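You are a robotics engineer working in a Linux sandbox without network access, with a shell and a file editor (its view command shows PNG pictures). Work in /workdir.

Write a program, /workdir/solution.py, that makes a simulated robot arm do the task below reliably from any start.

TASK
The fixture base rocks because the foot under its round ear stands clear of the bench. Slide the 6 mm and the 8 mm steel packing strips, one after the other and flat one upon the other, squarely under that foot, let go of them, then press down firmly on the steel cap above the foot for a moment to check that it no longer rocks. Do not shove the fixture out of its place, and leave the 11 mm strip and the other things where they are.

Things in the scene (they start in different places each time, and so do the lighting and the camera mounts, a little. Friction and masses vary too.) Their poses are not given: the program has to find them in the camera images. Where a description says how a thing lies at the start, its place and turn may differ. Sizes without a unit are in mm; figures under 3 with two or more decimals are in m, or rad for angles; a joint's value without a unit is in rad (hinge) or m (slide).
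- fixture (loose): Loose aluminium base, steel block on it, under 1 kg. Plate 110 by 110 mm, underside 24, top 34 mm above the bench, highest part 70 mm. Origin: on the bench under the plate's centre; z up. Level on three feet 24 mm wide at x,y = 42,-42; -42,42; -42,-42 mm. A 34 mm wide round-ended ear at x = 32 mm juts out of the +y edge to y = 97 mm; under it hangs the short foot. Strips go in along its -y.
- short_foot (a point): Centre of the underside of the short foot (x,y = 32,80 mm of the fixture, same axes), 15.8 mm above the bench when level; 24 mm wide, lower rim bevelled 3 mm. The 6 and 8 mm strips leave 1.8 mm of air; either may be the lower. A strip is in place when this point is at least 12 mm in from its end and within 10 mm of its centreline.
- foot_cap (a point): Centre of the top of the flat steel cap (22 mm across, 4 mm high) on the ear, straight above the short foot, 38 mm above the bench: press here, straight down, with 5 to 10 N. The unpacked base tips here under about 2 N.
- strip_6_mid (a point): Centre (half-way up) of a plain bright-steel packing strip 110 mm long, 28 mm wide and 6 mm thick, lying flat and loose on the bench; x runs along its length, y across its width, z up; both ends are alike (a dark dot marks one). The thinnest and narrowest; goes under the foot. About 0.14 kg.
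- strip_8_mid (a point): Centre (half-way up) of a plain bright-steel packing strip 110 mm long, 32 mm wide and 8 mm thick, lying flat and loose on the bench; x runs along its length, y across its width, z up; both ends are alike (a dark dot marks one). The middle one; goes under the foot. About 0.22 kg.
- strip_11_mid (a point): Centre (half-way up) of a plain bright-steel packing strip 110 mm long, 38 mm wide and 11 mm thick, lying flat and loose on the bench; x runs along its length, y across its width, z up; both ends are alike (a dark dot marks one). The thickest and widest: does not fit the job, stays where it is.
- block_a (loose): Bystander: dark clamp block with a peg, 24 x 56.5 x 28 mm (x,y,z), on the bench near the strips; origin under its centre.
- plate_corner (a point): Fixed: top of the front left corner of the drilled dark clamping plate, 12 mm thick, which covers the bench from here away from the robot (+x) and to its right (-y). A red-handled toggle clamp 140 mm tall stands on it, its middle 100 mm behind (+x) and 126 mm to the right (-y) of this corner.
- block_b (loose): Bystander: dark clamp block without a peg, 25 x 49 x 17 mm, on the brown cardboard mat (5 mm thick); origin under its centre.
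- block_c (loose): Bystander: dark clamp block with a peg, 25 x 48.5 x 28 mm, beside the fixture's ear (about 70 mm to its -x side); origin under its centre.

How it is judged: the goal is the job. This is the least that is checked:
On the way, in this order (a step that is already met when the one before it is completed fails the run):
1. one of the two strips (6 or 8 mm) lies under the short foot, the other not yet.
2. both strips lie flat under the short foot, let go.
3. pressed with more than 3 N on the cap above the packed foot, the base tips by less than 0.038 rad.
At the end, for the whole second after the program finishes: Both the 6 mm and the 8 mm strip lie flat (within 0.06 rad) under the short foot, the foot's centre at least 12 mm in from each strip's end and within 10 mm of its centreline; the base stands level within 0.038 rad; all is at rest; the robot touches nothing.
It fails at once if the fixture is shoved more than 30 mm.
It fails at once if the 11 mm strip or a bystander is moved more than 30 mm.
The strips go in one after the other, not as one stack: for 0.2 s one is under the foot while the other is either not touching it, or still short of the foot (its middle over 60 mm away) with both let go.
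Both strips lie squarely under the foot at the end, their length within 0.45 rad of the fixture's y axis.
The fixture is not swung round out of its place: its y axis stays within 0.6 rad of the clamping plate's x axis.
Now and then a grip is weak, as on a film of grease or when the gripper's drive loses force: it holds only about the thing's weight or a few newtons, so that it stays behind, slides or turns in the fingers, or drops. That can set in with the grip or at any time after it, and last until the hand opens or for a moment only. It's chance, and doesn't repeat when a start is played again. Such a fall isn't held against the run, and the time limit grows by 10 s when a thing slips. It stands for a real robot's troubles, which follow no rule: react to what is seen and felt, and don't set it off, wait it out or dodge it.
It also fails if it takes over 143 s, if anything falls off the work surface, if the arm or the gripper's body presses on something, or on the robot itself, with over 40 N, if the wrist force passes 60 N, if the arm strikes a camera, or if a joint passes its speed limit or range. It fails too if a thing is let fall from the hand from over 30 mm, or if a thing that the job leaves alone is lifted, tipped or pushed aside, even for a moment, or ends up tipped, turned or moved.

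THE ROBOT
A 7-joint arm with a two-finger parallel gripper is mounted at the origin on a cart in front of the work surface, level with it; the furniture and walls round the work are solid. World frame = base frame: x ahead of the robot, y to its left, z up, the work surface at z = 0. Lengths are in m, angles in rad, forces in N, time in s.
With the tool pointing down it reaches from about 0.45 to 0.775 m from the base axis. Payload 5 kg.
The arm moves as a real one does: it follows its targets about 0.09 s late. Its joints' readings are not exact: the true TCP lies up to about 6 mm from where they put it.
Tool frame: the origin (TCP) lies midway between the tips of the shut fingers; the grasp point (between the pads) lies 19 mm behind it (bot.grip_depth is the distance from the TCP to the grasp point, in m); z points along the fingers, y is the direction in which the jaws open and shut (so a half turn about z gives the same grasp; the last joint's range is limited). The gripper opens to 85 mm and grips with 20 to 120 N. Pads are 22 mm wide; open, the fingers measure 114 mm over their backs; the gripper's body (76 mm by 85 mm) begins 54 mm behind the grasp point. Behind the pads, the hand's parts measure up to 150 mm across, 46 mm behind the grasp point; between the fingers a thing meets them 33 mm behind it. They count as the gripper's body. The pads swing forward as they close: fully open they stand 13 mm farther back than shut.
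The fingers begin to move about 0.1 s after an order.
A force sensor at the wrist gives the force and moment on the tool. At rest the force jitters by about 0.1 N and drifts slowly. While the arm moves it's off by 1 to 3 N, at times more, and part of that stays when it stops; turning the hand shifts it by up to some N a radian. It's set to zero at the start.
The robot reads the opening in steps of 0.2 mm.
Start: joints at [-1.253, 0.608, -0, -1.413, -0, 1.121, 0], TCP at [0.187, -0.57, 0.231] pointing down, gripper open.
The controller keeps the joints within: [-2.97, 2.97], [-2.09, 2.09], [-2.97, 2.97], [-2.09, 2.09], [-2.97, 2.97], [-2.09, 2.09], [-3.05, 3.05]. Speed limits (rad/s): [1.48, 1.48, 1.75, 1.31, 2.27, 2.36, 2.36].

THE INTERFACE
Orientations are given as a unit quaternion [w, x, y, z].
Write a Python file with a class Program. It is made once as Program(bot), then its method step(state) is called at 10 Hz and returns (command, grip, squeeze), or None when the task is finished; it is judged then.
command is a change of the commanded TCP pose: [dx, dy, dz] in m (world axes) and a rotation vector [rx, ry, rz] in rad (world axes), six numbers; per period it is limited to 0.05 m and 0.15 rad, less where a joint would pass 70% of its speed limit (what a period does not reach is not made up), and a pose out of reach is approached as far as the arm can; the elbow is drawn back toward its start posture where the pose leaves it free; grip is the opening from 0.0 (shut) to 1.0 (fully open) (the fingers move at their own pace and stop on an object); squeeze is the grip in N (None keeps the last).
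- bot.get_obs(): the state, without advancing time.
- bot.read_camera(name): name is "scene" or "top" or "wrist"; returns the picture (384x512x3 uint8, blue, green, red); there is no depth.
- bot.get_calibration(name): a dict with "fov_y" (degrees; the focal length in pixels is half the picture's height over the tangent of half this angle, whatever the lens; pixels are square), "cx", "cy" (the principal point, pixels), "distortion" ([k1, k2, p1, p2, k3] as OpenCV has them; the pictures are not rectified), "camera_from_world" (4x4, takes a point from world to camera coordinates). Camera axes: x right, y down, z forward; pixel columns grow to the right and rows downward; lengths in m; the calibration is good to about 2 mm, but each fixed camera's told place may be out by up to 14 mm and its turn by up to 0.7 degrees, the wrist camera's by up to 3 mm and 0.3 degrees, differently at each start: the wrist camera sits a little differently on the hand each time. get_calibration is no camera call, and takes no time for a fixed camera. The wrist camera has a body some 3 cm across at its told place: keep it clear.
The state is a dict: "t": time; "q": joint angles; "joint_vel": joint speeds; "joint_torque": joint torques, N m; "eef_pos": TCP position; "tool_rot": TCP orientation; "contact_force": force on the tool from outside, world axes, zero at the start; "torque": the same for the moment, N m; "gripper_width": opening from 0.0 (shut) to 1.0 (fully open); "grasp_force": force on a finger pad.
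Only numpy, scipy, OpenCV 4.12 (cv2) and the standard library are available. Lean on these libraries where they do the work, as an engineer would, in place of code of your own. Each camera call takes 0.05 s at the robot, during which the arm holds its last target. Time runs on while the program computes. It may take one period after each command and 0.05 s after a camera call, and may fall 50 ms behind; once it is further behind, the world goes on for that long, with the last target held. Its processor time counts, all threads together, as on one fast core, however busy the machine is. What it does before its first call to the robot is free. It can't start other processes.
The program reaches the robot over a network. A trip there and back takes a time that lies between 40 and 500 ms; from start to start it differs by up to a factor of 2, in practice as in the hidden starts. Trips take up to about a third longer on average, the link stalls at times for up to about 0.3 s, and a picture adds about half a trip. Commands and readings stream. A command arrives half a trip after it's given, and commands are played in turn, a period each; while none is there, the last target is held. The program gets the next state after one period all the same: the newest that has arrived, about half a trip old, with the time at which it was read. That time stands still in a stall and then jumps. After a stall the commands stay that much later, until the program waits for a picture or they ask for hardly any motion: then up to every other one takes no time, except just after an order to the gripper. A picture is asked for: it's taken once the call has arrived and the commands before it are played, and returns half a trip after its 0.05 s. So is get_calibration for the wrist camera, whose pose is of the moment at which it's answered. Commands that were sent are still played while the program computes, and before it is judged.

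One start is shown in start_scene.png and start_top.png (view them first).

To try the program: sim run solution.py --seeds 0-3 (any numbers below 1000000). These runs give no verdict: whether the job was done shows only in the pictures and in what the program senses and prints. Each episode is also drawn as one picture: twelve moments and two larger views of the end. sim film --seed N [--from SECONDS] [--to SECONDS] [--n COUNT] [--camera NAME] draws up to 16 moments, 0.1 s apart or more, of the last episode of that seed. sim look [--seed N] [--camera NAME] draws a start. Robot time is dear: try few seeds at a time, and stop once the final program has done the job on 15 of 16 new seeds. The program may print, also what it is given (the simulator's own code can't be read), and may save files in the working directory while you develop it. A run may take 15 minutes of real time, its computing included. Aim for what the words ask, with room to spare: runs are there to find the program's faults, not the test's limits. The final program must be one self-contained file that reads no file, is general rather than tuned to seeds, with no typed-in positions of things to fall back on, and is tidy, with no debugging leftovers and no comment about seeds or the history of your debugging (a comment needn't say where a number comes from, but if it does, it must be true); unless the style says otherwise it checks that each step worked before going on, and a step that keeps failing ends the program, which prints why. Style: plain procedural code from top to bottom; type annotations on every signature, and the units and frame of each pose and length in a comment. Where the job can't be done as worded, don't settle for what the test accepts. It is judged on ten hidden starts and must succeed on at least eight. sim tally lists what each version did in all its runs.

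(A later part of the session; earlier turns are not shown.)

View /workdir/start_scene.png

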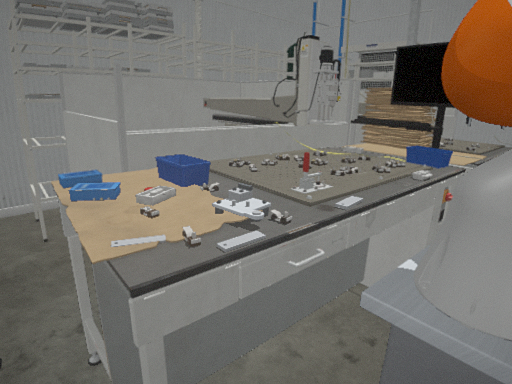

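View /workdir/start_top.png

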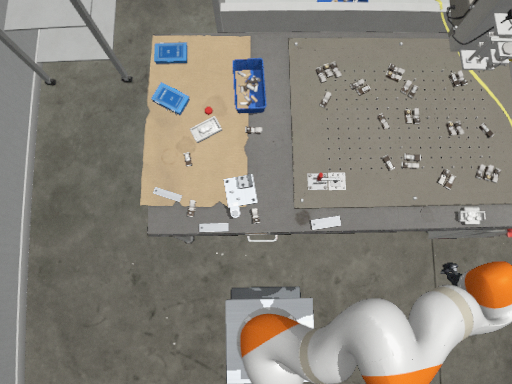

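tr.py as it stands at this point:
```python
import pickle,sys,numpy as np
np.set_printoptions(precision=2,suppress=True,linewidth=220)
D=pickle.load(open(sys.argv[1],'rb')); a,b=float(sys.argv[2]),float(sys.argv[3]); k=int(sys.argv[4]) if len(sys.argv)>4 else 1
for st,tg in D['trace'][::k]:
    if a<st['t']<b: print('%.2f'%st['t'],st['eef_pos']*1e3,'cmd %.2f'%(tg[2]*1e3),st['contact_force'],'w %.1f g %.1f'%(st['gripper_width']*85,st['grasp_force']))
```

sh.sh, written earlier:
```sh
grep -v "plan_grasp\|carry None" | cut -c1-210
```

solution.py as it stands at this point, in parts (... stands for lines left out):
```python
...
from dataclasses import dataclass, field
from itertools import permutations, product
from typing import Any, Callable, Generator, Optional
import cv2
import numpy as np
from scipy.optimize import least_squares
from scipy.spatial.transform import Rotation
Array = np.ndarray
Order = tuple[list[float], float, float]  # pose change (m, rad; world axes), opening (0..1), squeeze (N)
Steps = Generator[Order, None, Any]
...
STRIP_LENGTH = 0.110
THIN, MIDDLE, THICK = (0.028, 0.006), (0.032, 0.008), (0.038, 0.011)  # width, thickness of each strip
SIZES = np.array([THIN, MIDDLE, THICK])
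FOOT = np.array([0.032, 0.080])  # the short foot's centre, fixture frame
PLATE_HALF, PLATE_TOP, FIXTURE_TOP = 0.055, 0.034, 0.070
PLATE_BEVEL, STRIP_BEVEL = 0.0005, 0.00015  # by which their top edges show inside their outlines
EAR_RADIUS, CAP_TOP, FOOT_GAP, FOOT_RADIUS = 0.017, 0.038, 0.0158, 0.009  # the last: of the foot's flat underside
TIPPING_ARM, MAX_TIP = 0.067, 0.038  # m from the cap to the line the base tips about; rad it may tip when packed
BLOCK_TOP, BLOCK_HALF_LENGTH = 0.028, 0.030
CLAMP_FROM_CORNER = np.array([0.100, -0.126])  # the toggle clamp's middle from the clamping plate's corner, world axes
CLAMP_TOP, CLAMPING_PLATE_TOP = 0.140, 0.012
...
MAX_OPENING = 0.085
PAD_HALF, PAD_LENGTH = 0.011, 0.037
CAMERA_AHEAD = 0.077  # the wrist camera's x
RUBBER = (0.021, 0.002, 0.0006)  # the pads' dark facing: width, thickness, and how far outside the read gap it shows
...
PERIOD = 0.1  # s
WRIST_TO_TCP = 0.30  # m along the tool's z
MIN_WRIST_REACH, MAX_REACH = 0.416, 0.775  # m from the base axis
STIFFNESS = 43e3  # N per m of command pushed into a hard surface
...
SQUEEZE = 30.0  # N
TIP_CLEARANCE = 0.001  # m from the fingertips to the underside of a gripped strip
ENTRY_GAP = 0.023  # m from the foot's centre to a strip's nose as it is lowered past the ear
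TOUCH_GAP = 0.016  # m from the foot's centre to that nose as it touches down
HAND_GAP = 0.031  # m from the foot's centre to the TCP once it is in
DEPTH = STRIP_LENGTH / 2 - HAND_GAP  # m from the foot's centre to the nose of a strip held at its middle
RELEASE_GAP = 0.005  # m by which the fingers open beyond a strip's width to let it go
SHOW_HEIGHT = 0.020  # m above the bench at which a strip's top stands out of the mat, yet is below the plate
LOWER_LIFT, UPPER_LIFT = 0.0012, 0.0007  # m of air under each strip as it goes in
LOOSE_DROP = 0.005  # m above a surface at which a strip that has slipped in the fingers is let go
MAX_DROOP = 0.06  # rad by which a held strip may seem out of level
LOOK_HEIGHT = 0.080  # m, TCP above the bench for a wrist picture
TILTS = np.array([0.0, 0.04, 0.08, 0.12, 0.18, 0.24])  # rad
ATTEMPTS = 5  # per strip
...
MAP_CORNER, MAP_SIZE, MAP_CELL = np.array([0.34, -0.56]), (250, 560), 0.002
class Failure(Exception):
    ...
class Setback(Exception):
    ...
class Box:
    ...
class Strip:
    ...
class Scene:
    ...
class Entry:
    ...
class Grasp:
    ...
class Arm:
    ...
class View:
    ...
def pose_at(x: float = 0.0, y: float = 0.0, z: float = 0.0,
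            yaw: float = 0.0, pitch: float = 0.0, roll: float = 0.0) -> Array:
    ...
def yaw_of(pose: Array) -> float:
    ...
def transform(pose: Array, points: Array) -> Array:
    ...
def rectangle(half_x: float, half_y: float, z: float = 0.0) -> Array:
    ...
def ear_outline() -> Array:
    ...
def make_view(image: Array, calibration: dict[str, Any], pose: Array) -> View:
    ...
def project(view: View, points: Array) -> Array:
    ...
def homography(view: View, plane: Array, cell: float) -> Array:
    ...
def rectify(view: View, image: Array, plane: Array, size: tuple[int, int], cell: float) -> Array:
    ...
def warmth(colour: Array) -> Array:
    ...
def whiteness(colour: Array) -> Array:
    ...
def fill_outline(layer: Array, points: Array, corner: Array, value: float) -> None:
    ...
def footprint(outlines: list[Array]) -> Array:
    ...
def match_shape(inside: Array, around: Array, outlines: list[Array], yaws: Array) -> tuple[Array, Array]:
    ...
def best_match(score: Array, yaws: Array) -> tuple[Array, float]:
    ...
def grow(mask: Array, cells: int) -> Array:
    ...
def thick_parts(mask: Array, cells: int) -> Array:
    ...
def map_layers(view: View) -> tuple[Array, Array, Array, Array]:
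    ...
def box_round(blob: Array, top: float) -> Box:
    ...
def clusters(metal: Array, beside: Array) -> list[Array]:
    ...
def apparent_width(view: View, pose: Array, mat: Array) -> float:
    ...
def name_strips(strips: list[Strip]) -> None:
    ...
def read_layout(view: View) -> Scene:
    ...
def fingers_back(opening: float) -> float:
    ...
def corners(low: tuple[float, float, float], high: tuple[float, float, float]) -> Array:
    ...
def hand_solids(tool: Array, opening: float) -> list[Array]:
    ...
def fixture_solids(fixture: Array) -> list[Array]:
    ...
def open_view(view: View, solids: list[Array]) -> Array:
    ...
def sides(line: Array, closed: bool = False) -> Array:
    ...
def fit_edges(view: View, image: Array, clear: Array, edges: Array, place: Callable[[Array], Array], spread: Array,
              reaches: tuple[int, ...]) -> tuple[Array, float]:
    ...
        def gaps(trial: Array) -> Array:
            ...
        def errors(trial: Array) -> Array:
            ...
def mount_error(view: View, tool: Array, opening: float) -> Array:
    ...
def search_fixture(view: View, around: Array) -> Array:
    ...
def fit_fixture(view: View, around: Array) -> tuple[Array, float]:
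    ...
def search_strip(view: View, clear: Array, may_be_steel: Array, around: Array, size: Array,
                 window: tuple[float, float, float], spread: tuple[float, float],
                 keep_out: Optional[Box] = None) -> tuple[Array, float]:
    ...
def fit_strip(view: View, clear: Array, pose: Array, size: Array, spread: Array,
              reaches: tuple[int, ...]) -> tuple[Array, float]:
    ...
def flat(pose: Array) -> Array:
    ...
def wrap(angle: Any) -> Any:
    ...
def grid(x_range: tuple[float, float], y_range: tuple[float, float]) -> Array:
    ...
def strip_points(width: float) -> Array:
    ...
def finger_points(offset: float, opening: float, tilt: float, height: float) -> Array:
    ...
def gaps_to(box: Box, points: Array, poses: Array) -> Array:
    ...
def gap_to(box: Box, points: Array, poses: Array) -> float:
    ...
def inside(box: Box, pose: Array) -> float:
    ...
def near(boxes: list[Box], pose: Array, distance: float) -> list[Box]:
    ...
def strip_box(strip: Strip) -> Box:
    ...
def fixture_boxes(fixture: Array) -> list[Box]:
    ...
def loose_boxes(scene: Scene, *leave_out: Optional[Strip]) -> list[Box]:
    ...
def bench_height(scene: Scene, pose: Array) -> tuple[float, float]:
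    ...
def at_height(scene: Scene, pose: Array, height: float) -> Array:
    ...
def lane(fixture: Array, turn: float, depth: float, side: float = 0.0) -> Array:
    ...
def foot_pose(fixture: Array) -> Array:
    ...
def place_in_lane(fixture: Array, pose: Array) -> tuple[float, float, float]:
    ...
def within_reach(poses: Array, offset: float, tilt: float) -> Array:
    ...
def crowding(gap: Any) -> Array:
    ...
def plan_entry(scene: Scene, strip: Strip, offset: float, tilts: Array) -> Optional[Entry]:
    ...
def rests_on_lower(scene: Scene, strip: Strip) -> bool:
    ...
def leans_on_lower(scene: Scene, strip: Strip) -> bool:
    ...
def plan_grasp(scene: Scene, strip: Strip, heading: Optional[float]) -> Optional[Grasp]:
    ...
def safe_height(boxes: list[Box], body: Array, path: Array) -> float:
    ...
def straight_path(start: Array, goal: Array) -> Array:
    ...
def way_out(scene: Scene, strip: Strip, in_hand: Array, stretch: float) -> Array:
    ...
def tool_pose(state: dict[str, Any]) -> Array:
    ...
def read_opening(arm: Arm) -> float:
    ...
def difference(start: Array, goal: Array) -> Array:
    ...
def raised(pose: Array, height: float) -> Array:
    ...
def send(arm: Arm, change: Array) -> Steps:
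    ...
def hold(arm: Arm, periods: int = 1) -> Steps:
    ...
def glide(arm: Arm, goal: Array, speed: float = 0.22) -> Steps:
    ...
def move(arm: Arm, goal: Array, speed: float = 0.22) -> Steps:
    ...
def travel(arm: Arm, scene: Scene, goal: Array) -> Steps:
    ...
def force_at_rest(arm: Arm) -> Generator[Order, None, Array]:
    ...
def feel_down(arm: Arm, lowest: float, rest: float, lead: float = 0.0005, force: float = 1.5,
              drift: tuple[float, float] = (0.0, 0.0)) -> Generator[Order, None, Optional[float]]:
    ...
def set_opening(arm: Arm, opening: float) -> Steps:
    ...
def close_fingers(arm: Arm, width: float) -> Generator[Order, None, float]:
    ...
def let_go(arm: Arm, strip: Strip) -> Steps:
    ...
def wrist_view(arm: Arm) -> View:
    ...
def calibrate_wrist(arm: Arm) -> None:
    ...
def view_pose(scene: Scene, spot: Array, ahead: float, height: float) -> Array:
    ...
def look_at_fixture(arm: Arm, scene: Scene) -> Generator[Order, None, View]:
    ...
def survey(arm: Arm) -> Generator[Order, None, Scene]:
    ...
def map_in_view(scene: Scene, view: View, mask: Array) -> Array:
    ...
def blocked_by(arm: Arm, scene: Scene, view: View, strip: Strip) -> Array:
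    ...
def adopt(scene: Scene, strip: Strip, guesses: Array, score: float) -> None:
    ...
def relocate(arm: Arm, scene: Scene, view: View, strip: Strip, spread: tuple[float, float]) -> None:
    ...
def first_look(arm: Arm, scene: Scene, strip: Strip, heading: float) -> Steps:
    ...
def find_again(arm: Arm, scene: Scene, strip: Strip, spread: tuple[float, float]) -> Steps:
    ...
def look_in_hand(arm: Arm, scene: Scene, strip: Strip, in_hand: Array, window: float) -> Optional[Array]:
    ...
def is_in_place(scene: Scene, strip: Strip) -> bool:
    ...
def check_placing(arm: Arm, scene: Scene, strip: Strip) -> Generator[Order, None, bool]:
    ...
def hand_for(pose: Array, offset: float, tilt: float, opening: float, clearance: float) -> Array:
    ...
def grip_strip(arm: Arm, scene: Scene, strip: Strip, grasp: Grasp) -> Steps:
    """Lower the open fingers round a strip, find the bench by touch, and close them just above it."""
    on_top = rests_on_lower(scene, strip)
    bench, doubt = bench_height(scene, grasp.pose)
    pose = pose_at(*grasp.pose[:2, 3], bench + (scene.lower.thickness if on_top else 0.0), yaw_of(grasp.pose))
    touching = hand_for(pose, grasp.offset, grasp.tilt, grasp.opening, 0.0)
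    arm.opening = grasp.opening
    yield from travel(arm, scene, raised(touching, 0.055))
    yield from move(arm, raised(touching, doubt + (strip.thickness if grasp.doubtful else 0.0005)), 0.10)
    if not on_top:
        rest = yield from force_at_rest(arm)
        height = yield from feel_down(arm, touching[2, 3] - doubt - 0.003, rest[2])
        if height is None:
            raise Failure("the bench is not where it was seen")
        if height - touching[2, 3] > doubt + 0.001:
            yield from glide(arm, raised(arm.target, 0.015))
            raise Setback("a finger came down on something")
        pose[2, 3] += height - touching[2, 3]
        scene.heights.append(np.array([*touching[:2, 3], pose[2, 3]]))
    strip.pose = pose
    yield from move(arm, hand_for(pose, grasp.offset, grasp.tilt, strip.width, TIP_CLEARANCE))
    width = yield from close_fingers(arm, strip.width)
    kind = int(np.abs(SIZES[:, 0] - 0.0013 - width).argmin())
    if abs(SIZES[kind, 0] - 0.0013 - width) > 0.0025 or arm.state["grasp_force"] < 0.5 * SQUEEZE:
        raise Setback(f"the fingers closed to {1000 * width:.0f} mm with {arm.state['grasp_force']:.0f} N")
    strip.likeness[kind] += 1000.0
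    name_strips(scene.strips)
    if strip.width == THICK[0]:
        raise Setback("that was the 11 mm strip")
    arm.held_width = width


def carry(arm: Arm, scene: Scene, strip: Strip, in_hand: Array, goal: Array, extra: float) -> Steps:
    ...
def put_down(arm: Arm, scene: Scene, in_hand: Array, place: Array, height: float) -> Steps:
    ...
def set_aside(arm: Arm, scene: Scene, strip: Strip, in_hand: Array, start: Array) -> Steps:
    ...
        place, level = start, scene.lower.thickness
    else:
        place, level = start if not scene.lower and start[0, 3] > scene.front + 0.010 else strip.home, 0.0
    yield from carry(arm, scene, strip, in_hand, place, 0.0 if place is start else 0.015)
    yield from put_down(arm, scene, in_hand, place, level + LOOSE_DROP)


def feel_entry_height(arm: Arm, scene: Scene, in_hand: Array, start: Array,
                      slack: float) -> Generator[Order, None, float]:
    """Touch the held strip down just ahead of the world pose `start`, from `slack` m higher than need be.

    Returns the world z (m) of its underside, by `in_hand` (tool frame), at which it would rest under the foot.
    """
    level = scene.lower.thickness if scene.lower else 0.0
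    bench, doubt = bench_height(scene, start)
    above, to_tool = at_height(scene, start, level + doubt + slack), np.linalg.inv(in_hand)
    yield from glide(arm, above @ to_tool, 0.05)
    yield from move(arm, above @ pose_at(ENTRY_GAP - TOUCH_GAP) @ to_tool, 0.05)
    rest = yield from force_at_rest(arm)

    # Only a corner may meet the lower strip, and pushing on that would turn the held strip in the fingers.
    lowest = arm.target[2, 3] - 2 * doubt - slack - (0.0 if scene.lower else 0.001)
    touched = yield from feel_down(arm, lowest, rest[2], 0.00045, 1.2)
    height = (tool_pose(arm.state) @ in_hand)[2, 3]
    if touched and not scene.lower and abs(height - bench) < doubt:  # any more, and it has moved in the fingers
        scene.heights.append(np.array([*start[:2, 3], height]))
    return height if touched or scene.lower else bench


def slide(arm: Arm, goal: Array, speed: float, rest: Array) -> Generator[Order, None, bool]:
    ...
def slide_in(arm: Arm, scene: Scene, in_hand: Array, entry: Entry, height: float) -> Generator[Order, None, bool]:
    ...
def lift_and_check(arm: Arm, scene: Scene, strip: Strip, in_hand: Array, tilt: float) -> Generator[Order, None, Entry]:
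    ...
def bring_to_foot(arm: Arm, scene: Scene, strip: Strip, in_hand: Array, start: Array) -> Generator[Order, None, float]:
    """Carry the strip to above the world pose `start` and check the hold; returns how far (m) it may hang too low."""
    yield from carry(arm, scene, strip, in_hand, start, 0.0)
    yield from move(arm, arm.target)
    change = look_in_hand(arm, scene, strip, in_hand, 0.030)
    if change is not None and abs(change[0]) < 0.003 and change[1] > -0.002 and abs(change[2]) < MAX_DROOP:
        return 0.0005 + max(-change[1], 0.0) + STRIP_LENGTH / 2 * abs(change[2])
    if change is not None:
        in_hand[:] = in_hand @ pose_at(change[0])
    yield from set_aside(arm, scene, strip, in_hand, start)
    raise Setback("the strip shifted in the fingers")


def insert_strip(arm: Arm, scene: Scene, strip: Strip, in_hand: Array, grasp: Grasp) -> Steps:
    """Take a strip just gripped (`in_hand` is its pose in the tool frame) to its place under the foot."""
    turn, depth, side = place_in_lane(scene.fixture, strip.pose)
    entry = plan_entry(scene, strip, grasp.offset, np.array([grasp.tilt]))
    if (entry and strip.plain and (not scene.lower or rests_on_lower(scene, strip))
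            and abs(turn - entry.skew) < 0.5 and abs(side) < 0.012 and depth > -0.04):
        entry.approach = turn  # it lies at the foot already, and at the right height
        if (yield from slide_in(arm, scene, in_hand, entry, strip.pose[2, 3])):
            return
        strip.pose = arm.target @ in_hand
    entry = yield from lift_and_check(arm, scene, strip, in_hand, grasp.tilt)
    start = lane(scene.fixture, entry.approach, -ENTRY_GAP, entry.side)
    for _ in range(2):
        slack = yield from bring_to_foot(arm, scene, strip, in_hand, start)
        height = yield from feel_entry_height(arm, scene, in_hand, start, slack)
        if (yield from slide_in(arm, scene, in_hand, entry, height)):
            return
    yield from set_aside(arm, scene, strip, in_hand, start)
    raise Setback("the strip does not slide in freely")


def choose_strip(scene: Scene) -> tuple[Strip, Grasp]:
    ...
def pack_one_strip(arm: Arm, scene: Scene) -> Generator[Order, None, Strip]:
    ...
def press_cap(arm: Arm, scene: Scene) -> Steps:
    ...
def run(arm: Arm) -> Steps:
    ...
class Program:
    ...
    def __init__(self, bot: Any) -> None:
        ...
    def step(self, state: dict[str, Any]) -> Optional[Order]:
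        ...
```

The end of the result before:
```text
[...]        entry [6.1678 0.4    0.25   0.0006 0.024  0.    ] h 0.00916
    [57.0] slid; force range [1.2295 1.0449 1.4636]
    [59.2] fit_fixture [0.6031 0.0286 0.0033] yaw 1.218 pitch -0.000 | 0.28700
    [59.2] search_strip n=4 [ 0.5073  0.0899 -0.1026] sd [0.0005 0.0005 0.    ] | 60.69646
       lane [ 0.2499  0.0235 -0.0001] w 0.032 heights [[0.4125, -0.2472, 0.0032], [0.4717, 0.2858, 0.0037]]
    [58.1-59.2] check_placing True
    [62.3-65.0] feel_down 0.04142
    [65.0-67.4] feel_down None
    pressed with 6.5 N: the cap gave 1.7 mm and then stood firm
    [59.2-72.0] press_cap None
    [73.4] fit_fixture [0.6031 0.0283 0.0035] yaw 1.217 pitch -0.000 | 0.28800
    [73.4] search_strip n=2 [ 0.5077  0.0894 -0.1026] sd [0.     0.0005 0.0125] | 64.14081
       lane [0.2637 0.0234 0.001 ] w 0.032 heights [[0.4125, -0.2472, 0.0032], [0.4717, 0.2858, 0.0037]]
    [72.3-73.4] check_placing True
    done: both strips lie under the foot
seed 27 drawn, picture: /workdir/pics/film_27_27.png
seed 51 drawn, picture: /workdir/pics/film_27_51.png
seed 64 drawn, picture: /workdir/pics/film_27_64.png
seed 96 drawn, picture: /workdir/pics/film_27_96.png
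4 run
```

```bash
cd /workdir && python3 tr.py d/r_17992201131_4033.pkl 23 28 1; python3 tr.py d/r_17992201131_4033.pkl 49.5 54 1
```

View /workdir/pics/film_27_27.png

```text
Traceback (most recent call last):
  File "/workdir/tr.py", line 3, in <module>
    D=pickle.load(open(sys.argv[1],'rb')); a,b=float(sys.argv[2]),float(sys.argv[3]); k=int(sys.argv[4]) if len(sys.argv)>4 else 1
ModuleNotFoundError: No module named 'program'
Traceback (most recent call last):
  File "/workdir/tr.py", line 3, in <module>
    D=pickle.load(open(sys.argv[1],'rb')); a,b=float(sys.argv[2]),float(sys.argv[3]); k=int(sys.argv[4]) if len(sys.argv)>4 else 1
ModuleNotFoundError: No module named 'program'
```

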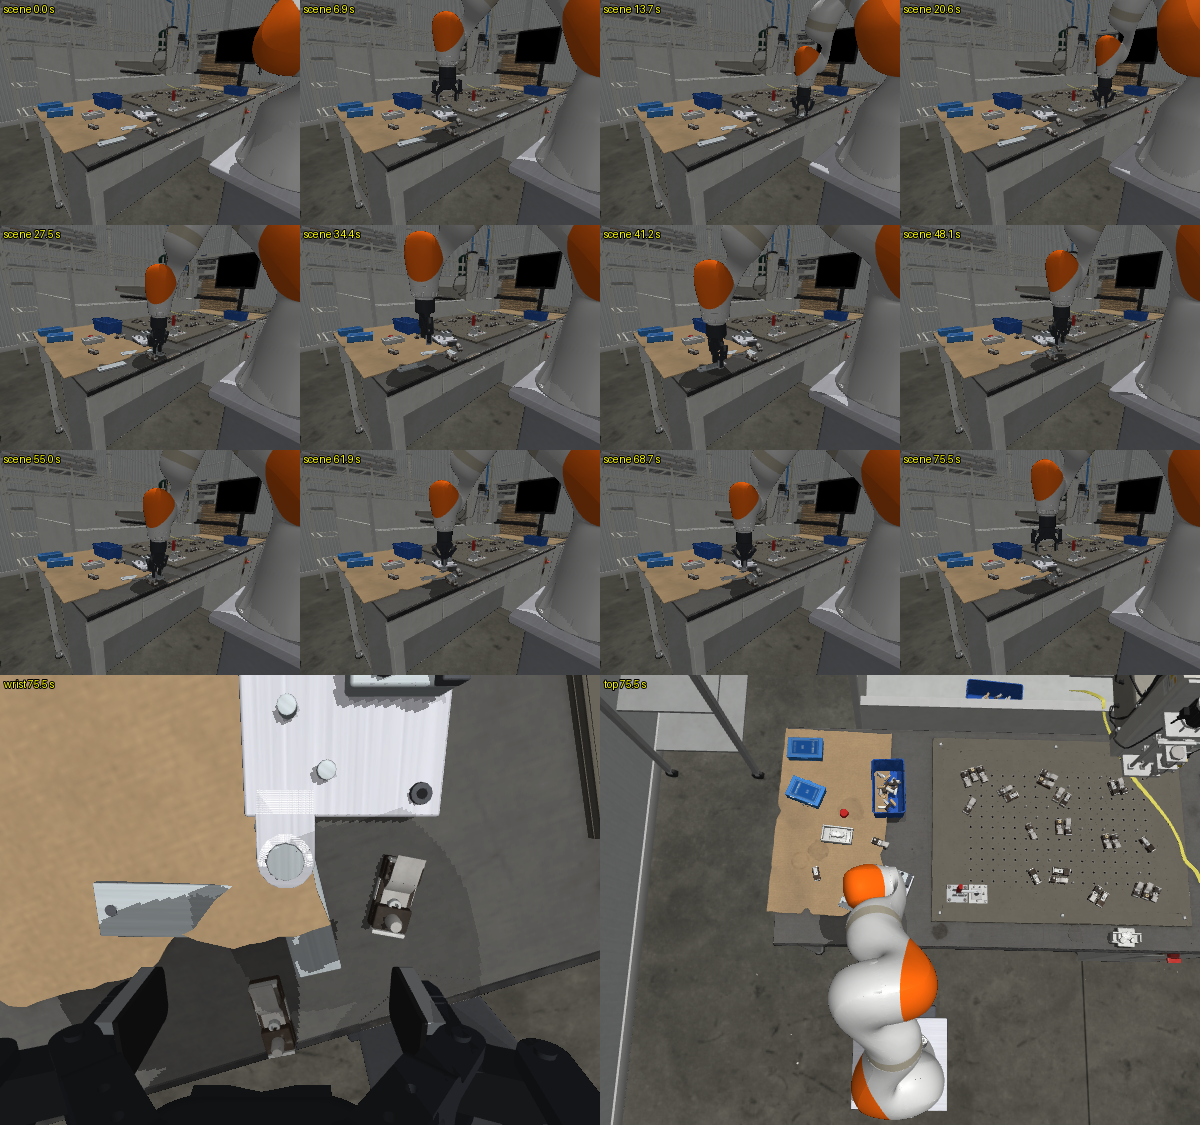

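```bash
cd /workdir && for f in tr.py viz.py t9.py; do sed -i '1i import sys,solution; sys.modules["program"]=solution' $f; done; python3 tr.py d/r_17992201131_4033.pkl 23 28 1; python3 tr.py d/r_17992201131_4033.pkl 49.5 54 2
```

```text
23.43 [435.87  80.9   53.76] cmd 49.19 [-0.18  0.5  -1.32] w 26.7 g 28.4
23.53 [435.86  80.89  53.75] cmd 43.87 [-0.15  0.63 -1.73] w 26.3 g 30.5
23.63 [435.86  80.89  53.75] cmd 37.17 [-0.19  0.71 -1.74] w 26.3 g 30.5
23.73 [435.89  80.9   53.22] cmd 29.74 [ 0.05  0.63 -1.72] w 26.3 g 30.5
23.79 [435.86  80.88  52.76] cmd 22.30 [-0.52  0.69 -1.61] w 26.3 g 30.5
23.89 [435.92  80.89  50.79] cmd 15.60 [-0.12  0.88 -1.1 ] w 26.3 g 30.5
23.98 [435.93  80.9   46.94] cmd 10.28 [-0.55  0.49 -0.93] w 26.3 g 30.5
24.07 [435.93  80.9   42.17] cmd 6.86 [-0.56  0.38 -1.35] w 26.3 g 30.5
24.23 [435.93  80.92  32.77] cmd 5.69 [ 0.43  0.55 -0.23] w 26.3 g 30.5
24.31 [435.89  80.9   27.33] cmd 5.69 [-0.36  1.   -1.08] w 26.3 g 30.5
24.43 [435.87  80.9   18.54] cmd 5.69 [ 0.21  1.08 -2.  ] w 26.3 g 30.5
24.53 [435.86  80.9   12.65] cmd 5.69 [-0.89  1.01  0.29] w 26.3 g 30.9
24.62 [435.88  80.91   9.04] cmd 5.69 [-1.45  0.6   3.14] w 26.3 g 31.2
24.72 [435.88  80.92   6.56] cmd 5.69 [-1.02  0.39  2.9 ] w 26.3 g 31.2
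24.82 [437.45  80.98   5.79] cmd 5.69 [-1.82  0.42  3.98] w 26.3 g 31.3
24.93 [441.39  81.17   5.74] cmd 5.69 [-0.79  0.86  3.5 ] w 26.3 g 31.3
25.01 [442.74  81.26   5.75] cmd 5.69 [-0.93  0.95  4.03] w 26.3 g 31.3
25.11 [442.93  81.3    5.74] cmd 5.69 [-1.27  1.18  4.13] w 26.3 g 31.3
25.20 [442.95  81.28   5.74] cmd 5.51 [-1.43  1.45  4.13] w 26.3 g 31.3
25.32 [442.96  81.27   5.74] cmd 5.33 [-1.4   1.37  4.08] w 26.3 g 31.3
25.43 [442.95  81.27   5.74] cmd 5.29 [-1.29  1.41  3.89] w 26.3 g 31.3
25.53 [442.96  81.28   5.74] cmd 5.29 [-1.47  1.5   4.1 ] w 26.3 g 31.3
25.62 [442.96  81.27   5.74] cmd 5.29 [-1.31  1.38  3.96] w 26.3 g 31.3
25.72 [442.99  81.28   5.66] cmd 5.21 [-1.33  1.04  3.8 ] w 26.3 g 31.2
25.81 [442.96  81.23   5.49] cmd 5.04 [-1.1   0.8   3.52] w 26.3 g 31.3
25.93 [442.96  81.26   5.39] cmd 6.60 [-1.89  0.8   7.05] w 26.3 g 31.6
26.02 [442.97  81.26   5.39] cmd 6.60 [-1.86  0.89  7.17] w 26.3 g 31.7
26.12 [442.96  81.27   5.39] cmd 6.60 [-1.46  0.73  6.98] w 26.3 g 31.7
26.18 [442.96  81.32   5.38] cmd 6.60 [-2.32  0.88  8.04] w 26.3 g 31.8
26.31 [442.97  81.27   5.31] cmd 6.60 [-3.61  0.95 14.71] w 26.3 g 32.5
26.43 [442.94  81.32   6.04] cmd 6.60 [-0.83  0.89  2.72] w 26.3 g 31.2
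26.52 [442.98  81.26   6.58] cmd 6.60 [-0.8   0.6   2.09] w 26.3 g 31.2
26.62 [442.98  81.26   6.64] cmd 6.60 [-1.03  0.91  1.95] w 26.3 g 31.2
26.73 [442.98  81.26   6.64] cmd 6.60 [-0.77  0.82  2.17] w 26.3 g 31.2
26.82 [442.99  81.26   6.64] cmd 6.60 [-0.68  0.67  2.16] w 26.3 g 31.2
26.88 [442.98  81.26   6.64] cmd 6.60 [-0.77  0.58  1.98] w 26.3 g 31.2
26.98 [442.99  81.26   6.64] cmd 6.60 [-1.07  0.62  2.06] w 26.3 g 31.2
27.12 [442.98  81.26   6.64] cmd 6.60 [-0.63  0.73  2.25] w 26.3 g 31.2
27.22 [443.15  81.26   6.63] cmd 6.60 [-1.51  0.75  1.96] w 26.3 g 31.2
27.32 [444.05  81.3    6.62] cmd 6.60 [-1.29  0.68  2.19] w 26.3 g 31.2
27.43 [446.28  81.4    6.63] cmd 6.60 [-1.38  0.7   2.34] w 26.3 g 31.2
27.53 [449.09  81.53   6.63] cmd 6.60 [-1.84  0.55  2.54] w 26.3 g 31.2
27.62 [452.29  81.67   6.62] cmd 6.60 [-1.65  0.61  1.93] w 26.3 g 31.2
27.72 [455.94  81.86   6.63] cmd 6.60 [-0.95  0.87  2.33] w 26.3 g 31.2
27.82 [460.61  82.07   6.63] cmd 6.60 [-0.81  0.97  2.13] w 26.3 g 31.2
27.93 [465.05  82.28   6.63] cmd 6.60 [-1.5   1.04  2.42] w 26.3 g 31.2
49.58 [435.03  81.68  14.27] cmd 11.68 [-0.76  0.59 -3.54] w 30.8 g 29.9
49.78 [437.65  81.83  11.65] cmd 11.68 [-0.48  0.69 -2.78] w 30.8 g 29.9
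50.01 [442.05  82.04  11.63] cmd 11.68 [-0.27  0.41 -2.48] w 30.8 g 29.9
50.19 [442.06  82.04  11.63] cmd 11.50 [-0.35  0.62 -2.22] w 30.8 g 29.9
50.41 [442.06  82.03  11.63] cmd 11.18 [-0.21  0.3  -2.39] w 30.8 g 29.9
50.59 [442.06  82.03  11.63] cmd 11.18 [-0.82  0.74 -2.28] w 30.8 g 29.9
50.69 [442.07  82.04  11.52] cmd 11.07 [-0.71  0.7  -2.53] w 30.8 g 29.9
51.01 [442.07  81.98  11.14] cmd 10.71 [-0.61  0.83 -2.59] w 30.8 g 29.9
51.20 [442.06  82.05  11.09] cmd 10.64 [-0.63  0.65 -2.64] w 30.8 g 29.9
51.40 [442.06  82.04  10.93] cmd 10.48 [-0.76  0.95 -2.64] w 30.8 g 29.9
51.58 [442.06  82.03  10.66] cmd 10.21 [-0.56  0.83 -2.55] w 30.8 g 29.9
51.78 [442.06  82.04  10.57] cmd 10.12 [-0.53  0.47 -2.64] w 30.8 g 29.9
52.01 [442.06  82.04  10.34] cmd 9.89 [-0.51  0.77 -2.64] w 30.8 g 29.9
52.21 [442.06  82.04  10.14] cmd 9.69 [-0.4   0.54 -2.62] w 30.8 g 29.9
52.39 [442.06  82.04  10.03] cmd 9.58 [-0.27  0.56 -2.63] w 30.8 g 29.9
52.61 [442.07  82.03   9.77] cmd 9.32 [-0.43  0.49 -2.56] w 30.8 g 30.0
52.80 [442.07  82.03   9.63] cmd 9.18 [-0.4   0.37 -2.11] w 30.8 g 30.0
53.01 [442.09  82.03   9.38] cmd 10.08 [-1.26 -0.01  2.55] w 30.8 g 30.5
53.21 [442.11  82.04   9.27] cmd 10.08 [-1.97  0.06  6.62] w 30.8 g 30.8
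53.36 [442.11  82.04   9.21] cmd 10.08 [-2.72 -0.21  8.41] w 30.8 g 31.0
53.61 [442.08  82.04  10.02] cmd 10.08 [-0.76  0.61 -2.41] w 30.8 g 29.9
53.81 [442.07  82.03  10.03] cmd 10.08 [-0.79  0.6  -2.68] w 30.8 g 29.9
53.98 [442.06  82.02  10.03] cmd 10.08 [-0.63  0.6  -2.75] w 30.8 g 29.9
```

```bash
cd /workdir && cat > e.py <<'EOF'
exec(open('ed.py').read())
rep('''                      slack: float) -> Generator[Order, None, float]:
    """Touch the held strip down just''','''                      slack: float) -> Generator[Order, None, Optional[float]]:
    """Touch the held strip down just''')
rep('''at which it would rest under the foot.
    """
    level =''','''at which it would rest under the foot;
    or None if the upper strip touches too soon, having sagged in the fingers.
    """
    hanging = arm.state["contact_force"][2]
    level =''')
rep('''    rest = yield from force_at_rest(arm)

    # Only a corner''','''    rest = yield from force_at_rest(arm)
    if scene.lower and rest[2] > hanging + 2.0:
        yield from glide(arm, raised(arm.target, 0.004))
        return None

    # Only a corner''')
rep('return 0.0005 + max(-change[1], 0.0) + STRIP_LENGTH / 2 * abs(change[2])','return max(0.002, 0.0005 + max(-change[1], 0.0) + STRIP_LENGTH / 2 * abs(change[2]))')
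rep('''        if (yield from slide_in(arm, scene, in_hand, entry, height)):
            return
    yield from set_aside''','''        if height is not None and (yield from slide_in(arm, scene, in_hand, entry, height)):
            return
    yield from set_aside''')
done()
EOF
python3 e.py
cat > inject_tail.py <<'EOF'

# fault injection for testing recovery: briefly open the fingers at a chosen phase
_F = {'phase': None, 'n': 0, 'left': 0, 'done': False, 'count': {}}
def _mark(name):
    f = globals()[name]
    def g(*a, **k):
        _F['count'][name] = _F['count'].get(name, 0) + 1
        _F['phase'], _F['n'] = (name, _F['count'][name]), 0
        r = yield from f(*a, **k); _F['phase'] = None
        return r
    globals()[name] = g
for _n in ('slide_in', 'carry', 'feel_entry_height'): _mark(_n)
_P2 = Program
class Program(_P2):
    def step(s, st):
        r = super().step(st); _F['n'] += 1
        if r is None: return r
        if not _F['done'] and _F['phase'] == PHASE and _F['n'] == AT: _F['done'], _F['left'] = True, 5; print('INJECT', st['t'])
        if _F['left']:
            _F['left'] -= 1; return r[0], (s.arm.held_width + 0.004) / MAX_OPENING, r[2]
        return r
EOF
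cat > inj.sh <<'EOF'
(cat solution.py dbg_tail.py; echo "PHASE, AT = ('$2', $3), $4"; cat inject_tail.py) > inj_$1.py; sim run inj_$1.py --seeds $1
EOF
(bash inj.sh 6 slide_in 2 30; bash inj.sh 38 carry 2 16; bash inj.sh 3 slide_in 2 20 ) | tee log.txt | bash sh.sh | grep -v "mount_err\|fit_fix"
```

```text
seed 6: ran (141.87 s, 1.61 s of it while the program computed)
  peaks (forces smoothed over 0.04 s; joint_speed as a share of its limit): {'wrist_N': 24.24, 'joint_speed': 0.66}
  printed:
    d/r_17992202879_4184.pkl
    [9.7] search_strip n=2 [ 0.4137 -0.1959 -1.6208] sd [0.     0.0005 0.    ] | 249.79788
    [9.7] search_strip n=1 [ 0.4117 -0.1958 -1.6208] sd [0. 0. 0.] | 125.43643
    [9.7] search_strip n=4 [ 0.4197 -0.1952 -1.6208] sd [0.0004 0.0015 0.    ] | 14.22458
    [13.1-17.6] feel_down 0.00084
    [18.6-19.8] close_fingers 0.02673
    [21.0] search_strip n=1 [ 0.4137 -0.1954 -1.6208] sd [0. 0. 0.] | 135.62525
    [21.0] look_in_hand [0.0009 0.0009 0.0021]
    [25.1] search_strip n=1 [ 0.5083  0.149  -1.0378] sd [0. 0. 0.] | 134.52226
    [25.1] look_in_hand [-0.0003  0.0002 -0.0008]
    [28.1-33.2] feel_down 0.00429
    [25.1-33.2] feel_entry_height 0.00373
       entry [ 1.     -1.      0.      0.      0.0289  0.    ] h 0.00373
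    [38.3] slid; force range [1.1293 1.4419 1.3883]
    [41.0] search_strip n=6 [ 0.5228  0.0834 -0.0376] sd [0.0005 0.0008 0.0204] | 44.59756
       lane [-0.001   0.0281 -0.0007] w 0.028 heights [[0.4139, -0.1914, 0.0031], [0.5093, 0.1496, 0.0037]]
    [39.8-41.0] check_placing True
    [44.5] search_strip n=2 [ 0.4156  0.277  -1.5358] sd [0.     0.0005 0.    ] | 77.43965
    [44.5] search_strip n=1 [ 0.4136  0.276  -1.5358] sd [0. 0. 0.] | 267.32018
    [44.5] search_strip n=4 [ 0.4156  0.276  -1.5358] sd [0.003  0.0001 0.    ] | 51.12494
    [47.9-51.5] feel_down 0.00047
    [52.6-53.7] close_fingers 0.03081
    [54.8] search_strip n=2 [ 0.4126  0.2759 -1.5358] sd [0.     0.0005 0.    ] | 51.30270
    [54.8] look_in_hand [-0.0005 -0.0053  0.0461]
    59 s: the strip is not level in the fingers
    [63.6] search_strip n=2 [ 0.4136  0.2754 -1.5358] sd [0.     0.0005 0.    ] | 264.40786
    [67.3-68.9] feel_down 0.00050
    [69.8-70.9] close_fingers 0.03081
    [72.0] search_strip n=1 [ 0.4136  0.2759 -1.5358] sd [0. 0. 0.] | 105.77545
    [72.0] look_in_hand [-0.0004  0.      0.019 ]
    [74.9] search_strip n=4 [ 0.5093  0.149  -1.0379] sd [0.0005 0.0005 0.    ] | 116.50208
    [74.9] look_in_hand [0.0001 0.0004 0.0141]
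    [77.8-81.9] feel_down 0.00981
    [74.9-81.9] feel_entry_height 0.00960
       entry [ 1.2617 -1.      0.     -0.0007  0.0276  0.    ] h 0.0096
    INJECT 84.7417
    86 s: the strip caught on something
    [88.3] slid; force range [ 3.3468  8.585  28.9503]
    [90.0] search_strip n=2 [ 0.5054  0.1537 -1.0367] sd [0.0003 0.0004 0.    ] | 106.30316
    [90.0] look_in_hand [-0.0043 -0.0026 -0.073 ]
    94 s: the strip shifted in the fingers
    [96.4] search_strip n=1 [ 0.4136  0.2764 -1.5608] sd [0. 0. 0.] | 257.18230
    [100.1-101.8] feel_down 0.00048
    [102.7-103.8] close_fingers 0.03081
    [104.9] search_strip n=2 [ 0.4135  0.2764 -1.5608] sd [0.0005 0.     0.    ] | 106.65063
    [104.9] look_in_hand [-0.0001  0.0001  0.0198]
    [107.8] search_strip n=2 [ 0.5088  0.1499 -1.0375] sd [0.0003 0.0004 0.    ] | 115.91028
    [107.8] look_in_hand [0.0001 0.0002 0.0066]
    [110.4-115.2] feel_down None
    [107.8-115.2] feel_entry_height 0.00941
       entry [ 1.2617 -1.      0.     -0.0007  0.0279  0.    ] h 0.00941
    [121.1] slid; force range [2.163  1.0854 0.9989]
    [123.7] search_strip n=3 [ 0.5221  0.0834 -0.0366] sd [0.0005 0.0005 0.0118] | 81.64367
       lane [-0.0157  0.0276 -0.0018] w 0.032 heights [[0.4139, -0.1914, 0.0031], [0.5093, 0.1496, 0.0037], [0.4135, 0.2799, 0.0034], [0.4135, 0.2799, 0.0034], [0.4135, 0.2804, 0.0034]]
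    [122.4-123.7] check_placing True
    [127.2-130.0] feel_down 0.04149
    [130.0-133.2] feel_down None
    pressed with 6.3 N: the cap gave 1.7 mm and then stood firm
    [123.7-137.8] press_cap None
    [139.3] search_strip n=1 [ 0.5217  0.0828 -0.0532] sd [0. 0. 0.] | 87.70029
       lane [-0.0158  0.0276 -0.0019] w 0.032 heights [[0.4139, -0.1914, 0.0031], [0.5093, 0.1496, 0.0037], [0.4135, 0.2799, 0.0034], [0.4135, 0.2799, 0.0034], [0.4135, 0.2804, 0.0034]]
    [138.2-139.3] check_placing True
    done: both strips lie under the foot
seed 6 drawn, picture: /workdir/pics/film_28_6.png
1 run
seed 38: ran (88.38 s, 1.82 s of it while the program computed)
  peaks (forces smoothed over 0.04 s; joint_speed as a share of its limit): {'wrist_N': 15.84, 'joint_speed': 0.68}
  printed:
    d/r_17992204798_4210.pkl
    [7.7] search_strip n=2 [0.487  0.161  1.1758] sd [0.0002 0.0005 0.    ] | 77.52618
    [7.7] search_strip n=2 [0.4884 0.1594 1.1758] sd [0.0002 0.0005 0.    ] | 108.24718
    [7.7] search_strip n=1 [0.4916 0.1591 1.1758] sd [0. 0. 0.] | 216.58391
    [11.1] search_strip n=2 [ 0.4285 -0.332   1.5458] sd [0.     0.0005 0.    ] | 252.34784
    [11.1] search_strip n=2 [ 0.4265 -0.332   1.5458] sd [0.0025 0.0001 0.    ] | 71.33577
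    [11.1] search_strip n=2 [ 0.4345 -0.3332  1.5458] sd [0.0055 0.0001 0.    ] | 41.95402
    [14.1-16.4] feel_down 0.00142
    [17.0-18.1] close_fingers 0.02673
    [19.2] search_strip n=2 [ 0.4285 -0.3325  1.5458] sd [0.     0.0005 0.    ] | 108.15914
    [19.2] look_in_hand [ 0.001   0.0013 -0.01  ]
    [23.3] search_strip n=2 [0.4211 0.0577 0.0669] sd [0.0005 0.     0.    ] | 136.60709
    [23.3] look_in_hand [-0.0008 -0.0002  0.0079]
    [25.8-31.7] feel_down 0.00370
    [23.3-31.7] feel_entry_height 0.00314
       entry [0.    0.    0.    0.    0.029 0.   ] h 0.00314
    [34.8] slid; force range [1.0109 0.6748 0.8288]
    [36.9] search_strip n=2 [0.473  0.0611 0.0665] sd [0.0005 0.     0.    ] | 122.25701
       lane [ 0.0001  0.0274 -0.0008] w 0.028 heights [[0.4284, -0.3365, 0.0037], [0.4221, 0.0577, 0.0031]]
    [35.9-36.9] check_placing True
    [39.8] search_strip n=2 [ 0.4847  0.3754 -1.2958] sd [0.0019 0.0005 0.    ] | 59.72397
    [39.8] search_strip n=2 [ 0.4828  0.3749 -1.2958] sd [0.0001 0.0005 0.    ] | 218.38652
    [39.8] search_strip n=1 [ 0.486   0.3747 -1.2958] sd [0. 0. 0.] | 91.94245
    [42.8-46.3] feel_down 0.00121
    [47.2-48.1] close_fingers 0.03081
    [48.9] search_strip n=2 [ 0.483   0.3744 -1.2958] sd [0.0001 0.0005 0.    ] | 120.70962
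    [48.9] look_in_hand [ 0.0004 -0.0001  0.011 ]
    INJECT 50.9667
    52 s: the strip dropped from the fingers
    [54.3] search_strip n=2 [0.4753 0.063  0.0799] sd [0.0005 0.     0.    ] | 18.78295
    [57.9-60.0] close_fingers 0.00000
    60 s: the fingers closed to 0 mm with 0 N
    [62.4] search_strip n=2 [0.4758 0.0631 0.0799] sd [0.     0.     0.0125] | 17.32427
    [65.8-68.0] close_fingers 0.00000
    68 s: the fingers closed to 0 mm with 0 N
    [70.3] search_strip n=1 [0.4758 0.0631 0.0674] sd [0. 0. 0.] | 16.31734
    [73.9-76.0] close_fingers 0.00000
    76 s: the fingers closed to 0 mm with 0 N
    [78.3] search_strip n=3 [0.4748 0.063  0.0674] sd [0.0005 0.     0.0118] | 13.14391
    [81.9-84.0] close_fingers 0.00000
    84 s: the fingers closed to 0 mm with 0 N
    [86.3] search_strip n=1 [0.4762 0.0631 0.0757] sd [0. 0. 0.] | 24.60535
    stopped: no success in 5 attempts; in the last, the fingers closed to 0 mm with 0 N
seed 38 drawn, picture: /workdir/pics/film_29_38.png
1 run
seed 3: ran (134.61 s, 1.6 s of it while the program computed)
  peaks (forces smoothed over 0.04 s; joint_speed as a share of its limit): {'wrist_N': 15.95, 'joint_speed': 0.45}
  printed:
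    d/r_17992206031_4231.pkl
    [8.8] search_strip n=1 [ 0.4277 -0.2213 -1.4758] sd [0. 0. 0.] | 258.64946
    [8.8] search_strip n=2 [ 0.4297 -0.2211 -1.4758] sd [0.002  0.0002 0.    ] | 68.23337
    [8.8] search_strip n=8 [ 0.4326 -0.2198 -1.4758] sd [0.005  0.0013 0.    ] | 16.71278
    [11.9-15.2] feel_down 0.00101
    [16.1-17.0] close_fingers 0.02673
    18 s: the strip dropped from the fingers
    [20.2] search_strip n=2 [ 0.4266 -0.2214 -1.4758] sd [0.0005 0.     0.    ] | 256.07046
    [23.7-25.0] feel_down 0.00102
    [25.8-26.8] close_fingers 0.02673
    [27.8] search_strip n=4 [ 0.4261 -0.2214 -1.4758] sd [0.0005 0.0005 0.    ] | 115.95987
    [27.8] look_in_hand [0.0011 0.0011 0.0008]
    [31.5] search_strip n=1 [ 0.4886  0.1086 -0.1106] sd [0. 0. 0.] | 48.79999
    [31.5] look_in_hand [-0.0002  0.0003  0.0092]
    [34.0-38.0] feel_down 0.00415
    [31.5-38.0] feel_entry_height 0.00359
       entry [0.     0.     0.     0.     0.0291 0.    ] h 0.00359
    [41.1] slid; force range [1.0385 1.0436 0.8438]
    [43.3] search_strip n=79 [ 0.5414  0.1029 -0.1101] sd [0.0015 0.0015 0.0182] | -0.90000
       lane [ 0.0025  0.029  -0.0007] w 0.028 heights [[0.4273, -0.2173, 0.0033], [0.4268, -0.2174, 0.0033], [0.4896, 0.1086, 0.0036]]
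    [42.2-43.3] check_placing True
    [46.2] search_strip n=2 [0.4866 0.352  1.2708] sd [0.0019 0.0006 0.    ] | 79.40841
    [46.2] search_strip n=2 [0.4885 0.3514 1.2708] sd [0.0001 0.0005 0.    ] | 259.42355
    [46.2] search_strip n=1 [0.4926 0.3512 1.2708] sd [0. 0. 0.] | 118.39977
    [49.3-52.2] feel_down 0.00114
    [53.0-54.0] close_fingers 0.03081
    [55.0] search_strip n=1 [0.4879 0.3531 1.2708] sd [0. 0. 0.] | 21.28451
    [55.0] look_in_hand [ 0.0003 -0.0113 -0.0013]
    56 s: the strip dropped from the fingers
    [58.1] search_strip n=2 [0.4875 0.3515 1.2708] sd [0.0001 0.0005 0.    ] | 203.14436
    [61.4-62.8] feel_down 0.00113
    [63.5-64.6] close_fingers 0.03081
    [65.6] search_strip n=2 [0.4879 0.3529 1.2708] sd [0.0001 0.0005 0.    ] | 103.28304
    [65.6] look_in_hand [0.0012 0.     0.0016]
    [68.7] search_strip n=2 [ 0.4887  0.1091 -0.1107] sd [0.0005 0.0001 0.    ] | 117.78388
    [68.7] look_in_hand [ 0.     -0.0004 -0.0054]
    [71.1-74.4] feel_down 0.00982
    [68.7-74.4] feel_entry_height 0.00960
       entry [ 0.2827  0.      0.     -0.0007  0.0292  0.    ] h 0.0096
    INJECT 76.35
    77 s: the strip caught on something
    [78.5] slid; force range [10.9735  1.0904 25.3493]
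    [79.8] search_strip n=2 [ 0.4848  0.1093 -0.1127] sd [0.0005 0.0001 0.    ] | 106.85638
    [79.8] look_in_hand [-0.0055 -0.001  -0.0014]
    84 s: the strip shifted in the fingers
    [86.8] search_strip n=2 [0.4865 0.3518 1.2708] sd [0.0001 0.0005 0.    ] | 206.95086
    [90.0-91.5] feel_down 0.00112
    [92.2-93.2] close_fingers 0.03081
    [95.6] search_strip n=1 [0.4866 0.3523 1.2708] sd [0. 0. 0.] | 110.41170
    [95.6] look_in_hand [ 0.0015 -0.0004 -0.0114]
    [98.7] search_strip n=2 [ 0.4888  0.1092 -0.1107] sd [0.0005 0.0001 0.    ] | 119.58575
    [98.7] look_in_hand [-0.0003  0.      0.0071]
    [100.8-104.4] feel_down 0.00980
    [98.7-104.4] feel_entry_height 0.00959
       entry [ 0.2827  0.      0.     -0.0007  0.0295  0.    ] h 0.00959
    [108.2] slid; force range [1.5354 1.1606 0.9104]
    [110.5] search_strip n=8 [ 0.5419  0.1029 -0.1127] sd [0.0019 0.0002 0.0083] | 48.37459
       lane [ 0.0029  0.0295 -0.0006] w 0.032 heights [[0.4273, -0.2173, 0.0033], [0.4268, -0.2174, 0.0033], [0.4896, 0.1086, 0.0036], [0.4875, 0.3481, 0.004], [0.4865, 0.3482, 0.004], [0.4852, 0.3475, 0.004]]
    [109.4-110.5] check_placing True
    [113.6-117.7] feel_down 0.04163
    [117.7-123.7] feel_down None
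    pressed with 6.3 N: the cap gave 1.7 mm and then stood firm
    [110.5-129.2] press_cap None
    [132.4] search_strip n=10 [ 0.5419  0.1029 -0.1095] sd [0.0017 0.0002 0.0115] | 47.58559
       lane [ 0.0106  0.0296 -0.0004] w 0.032 heights [[0.4273, -0.2173, 0.0033], [0.4268, -0.2174, 0.0033], [0.4896, 0.1086, 0.0036], [0.4875, 0.3481, 0.004], [0.4865, 0.3482, 0.004], [0.4852, 0.3475, 0.004]]
    [129.6-132.4] check_placing True
    done: both strips lie under the foot
seed 3 drawn, picture: /workdir/pics/film_30_3.png
1 run
```

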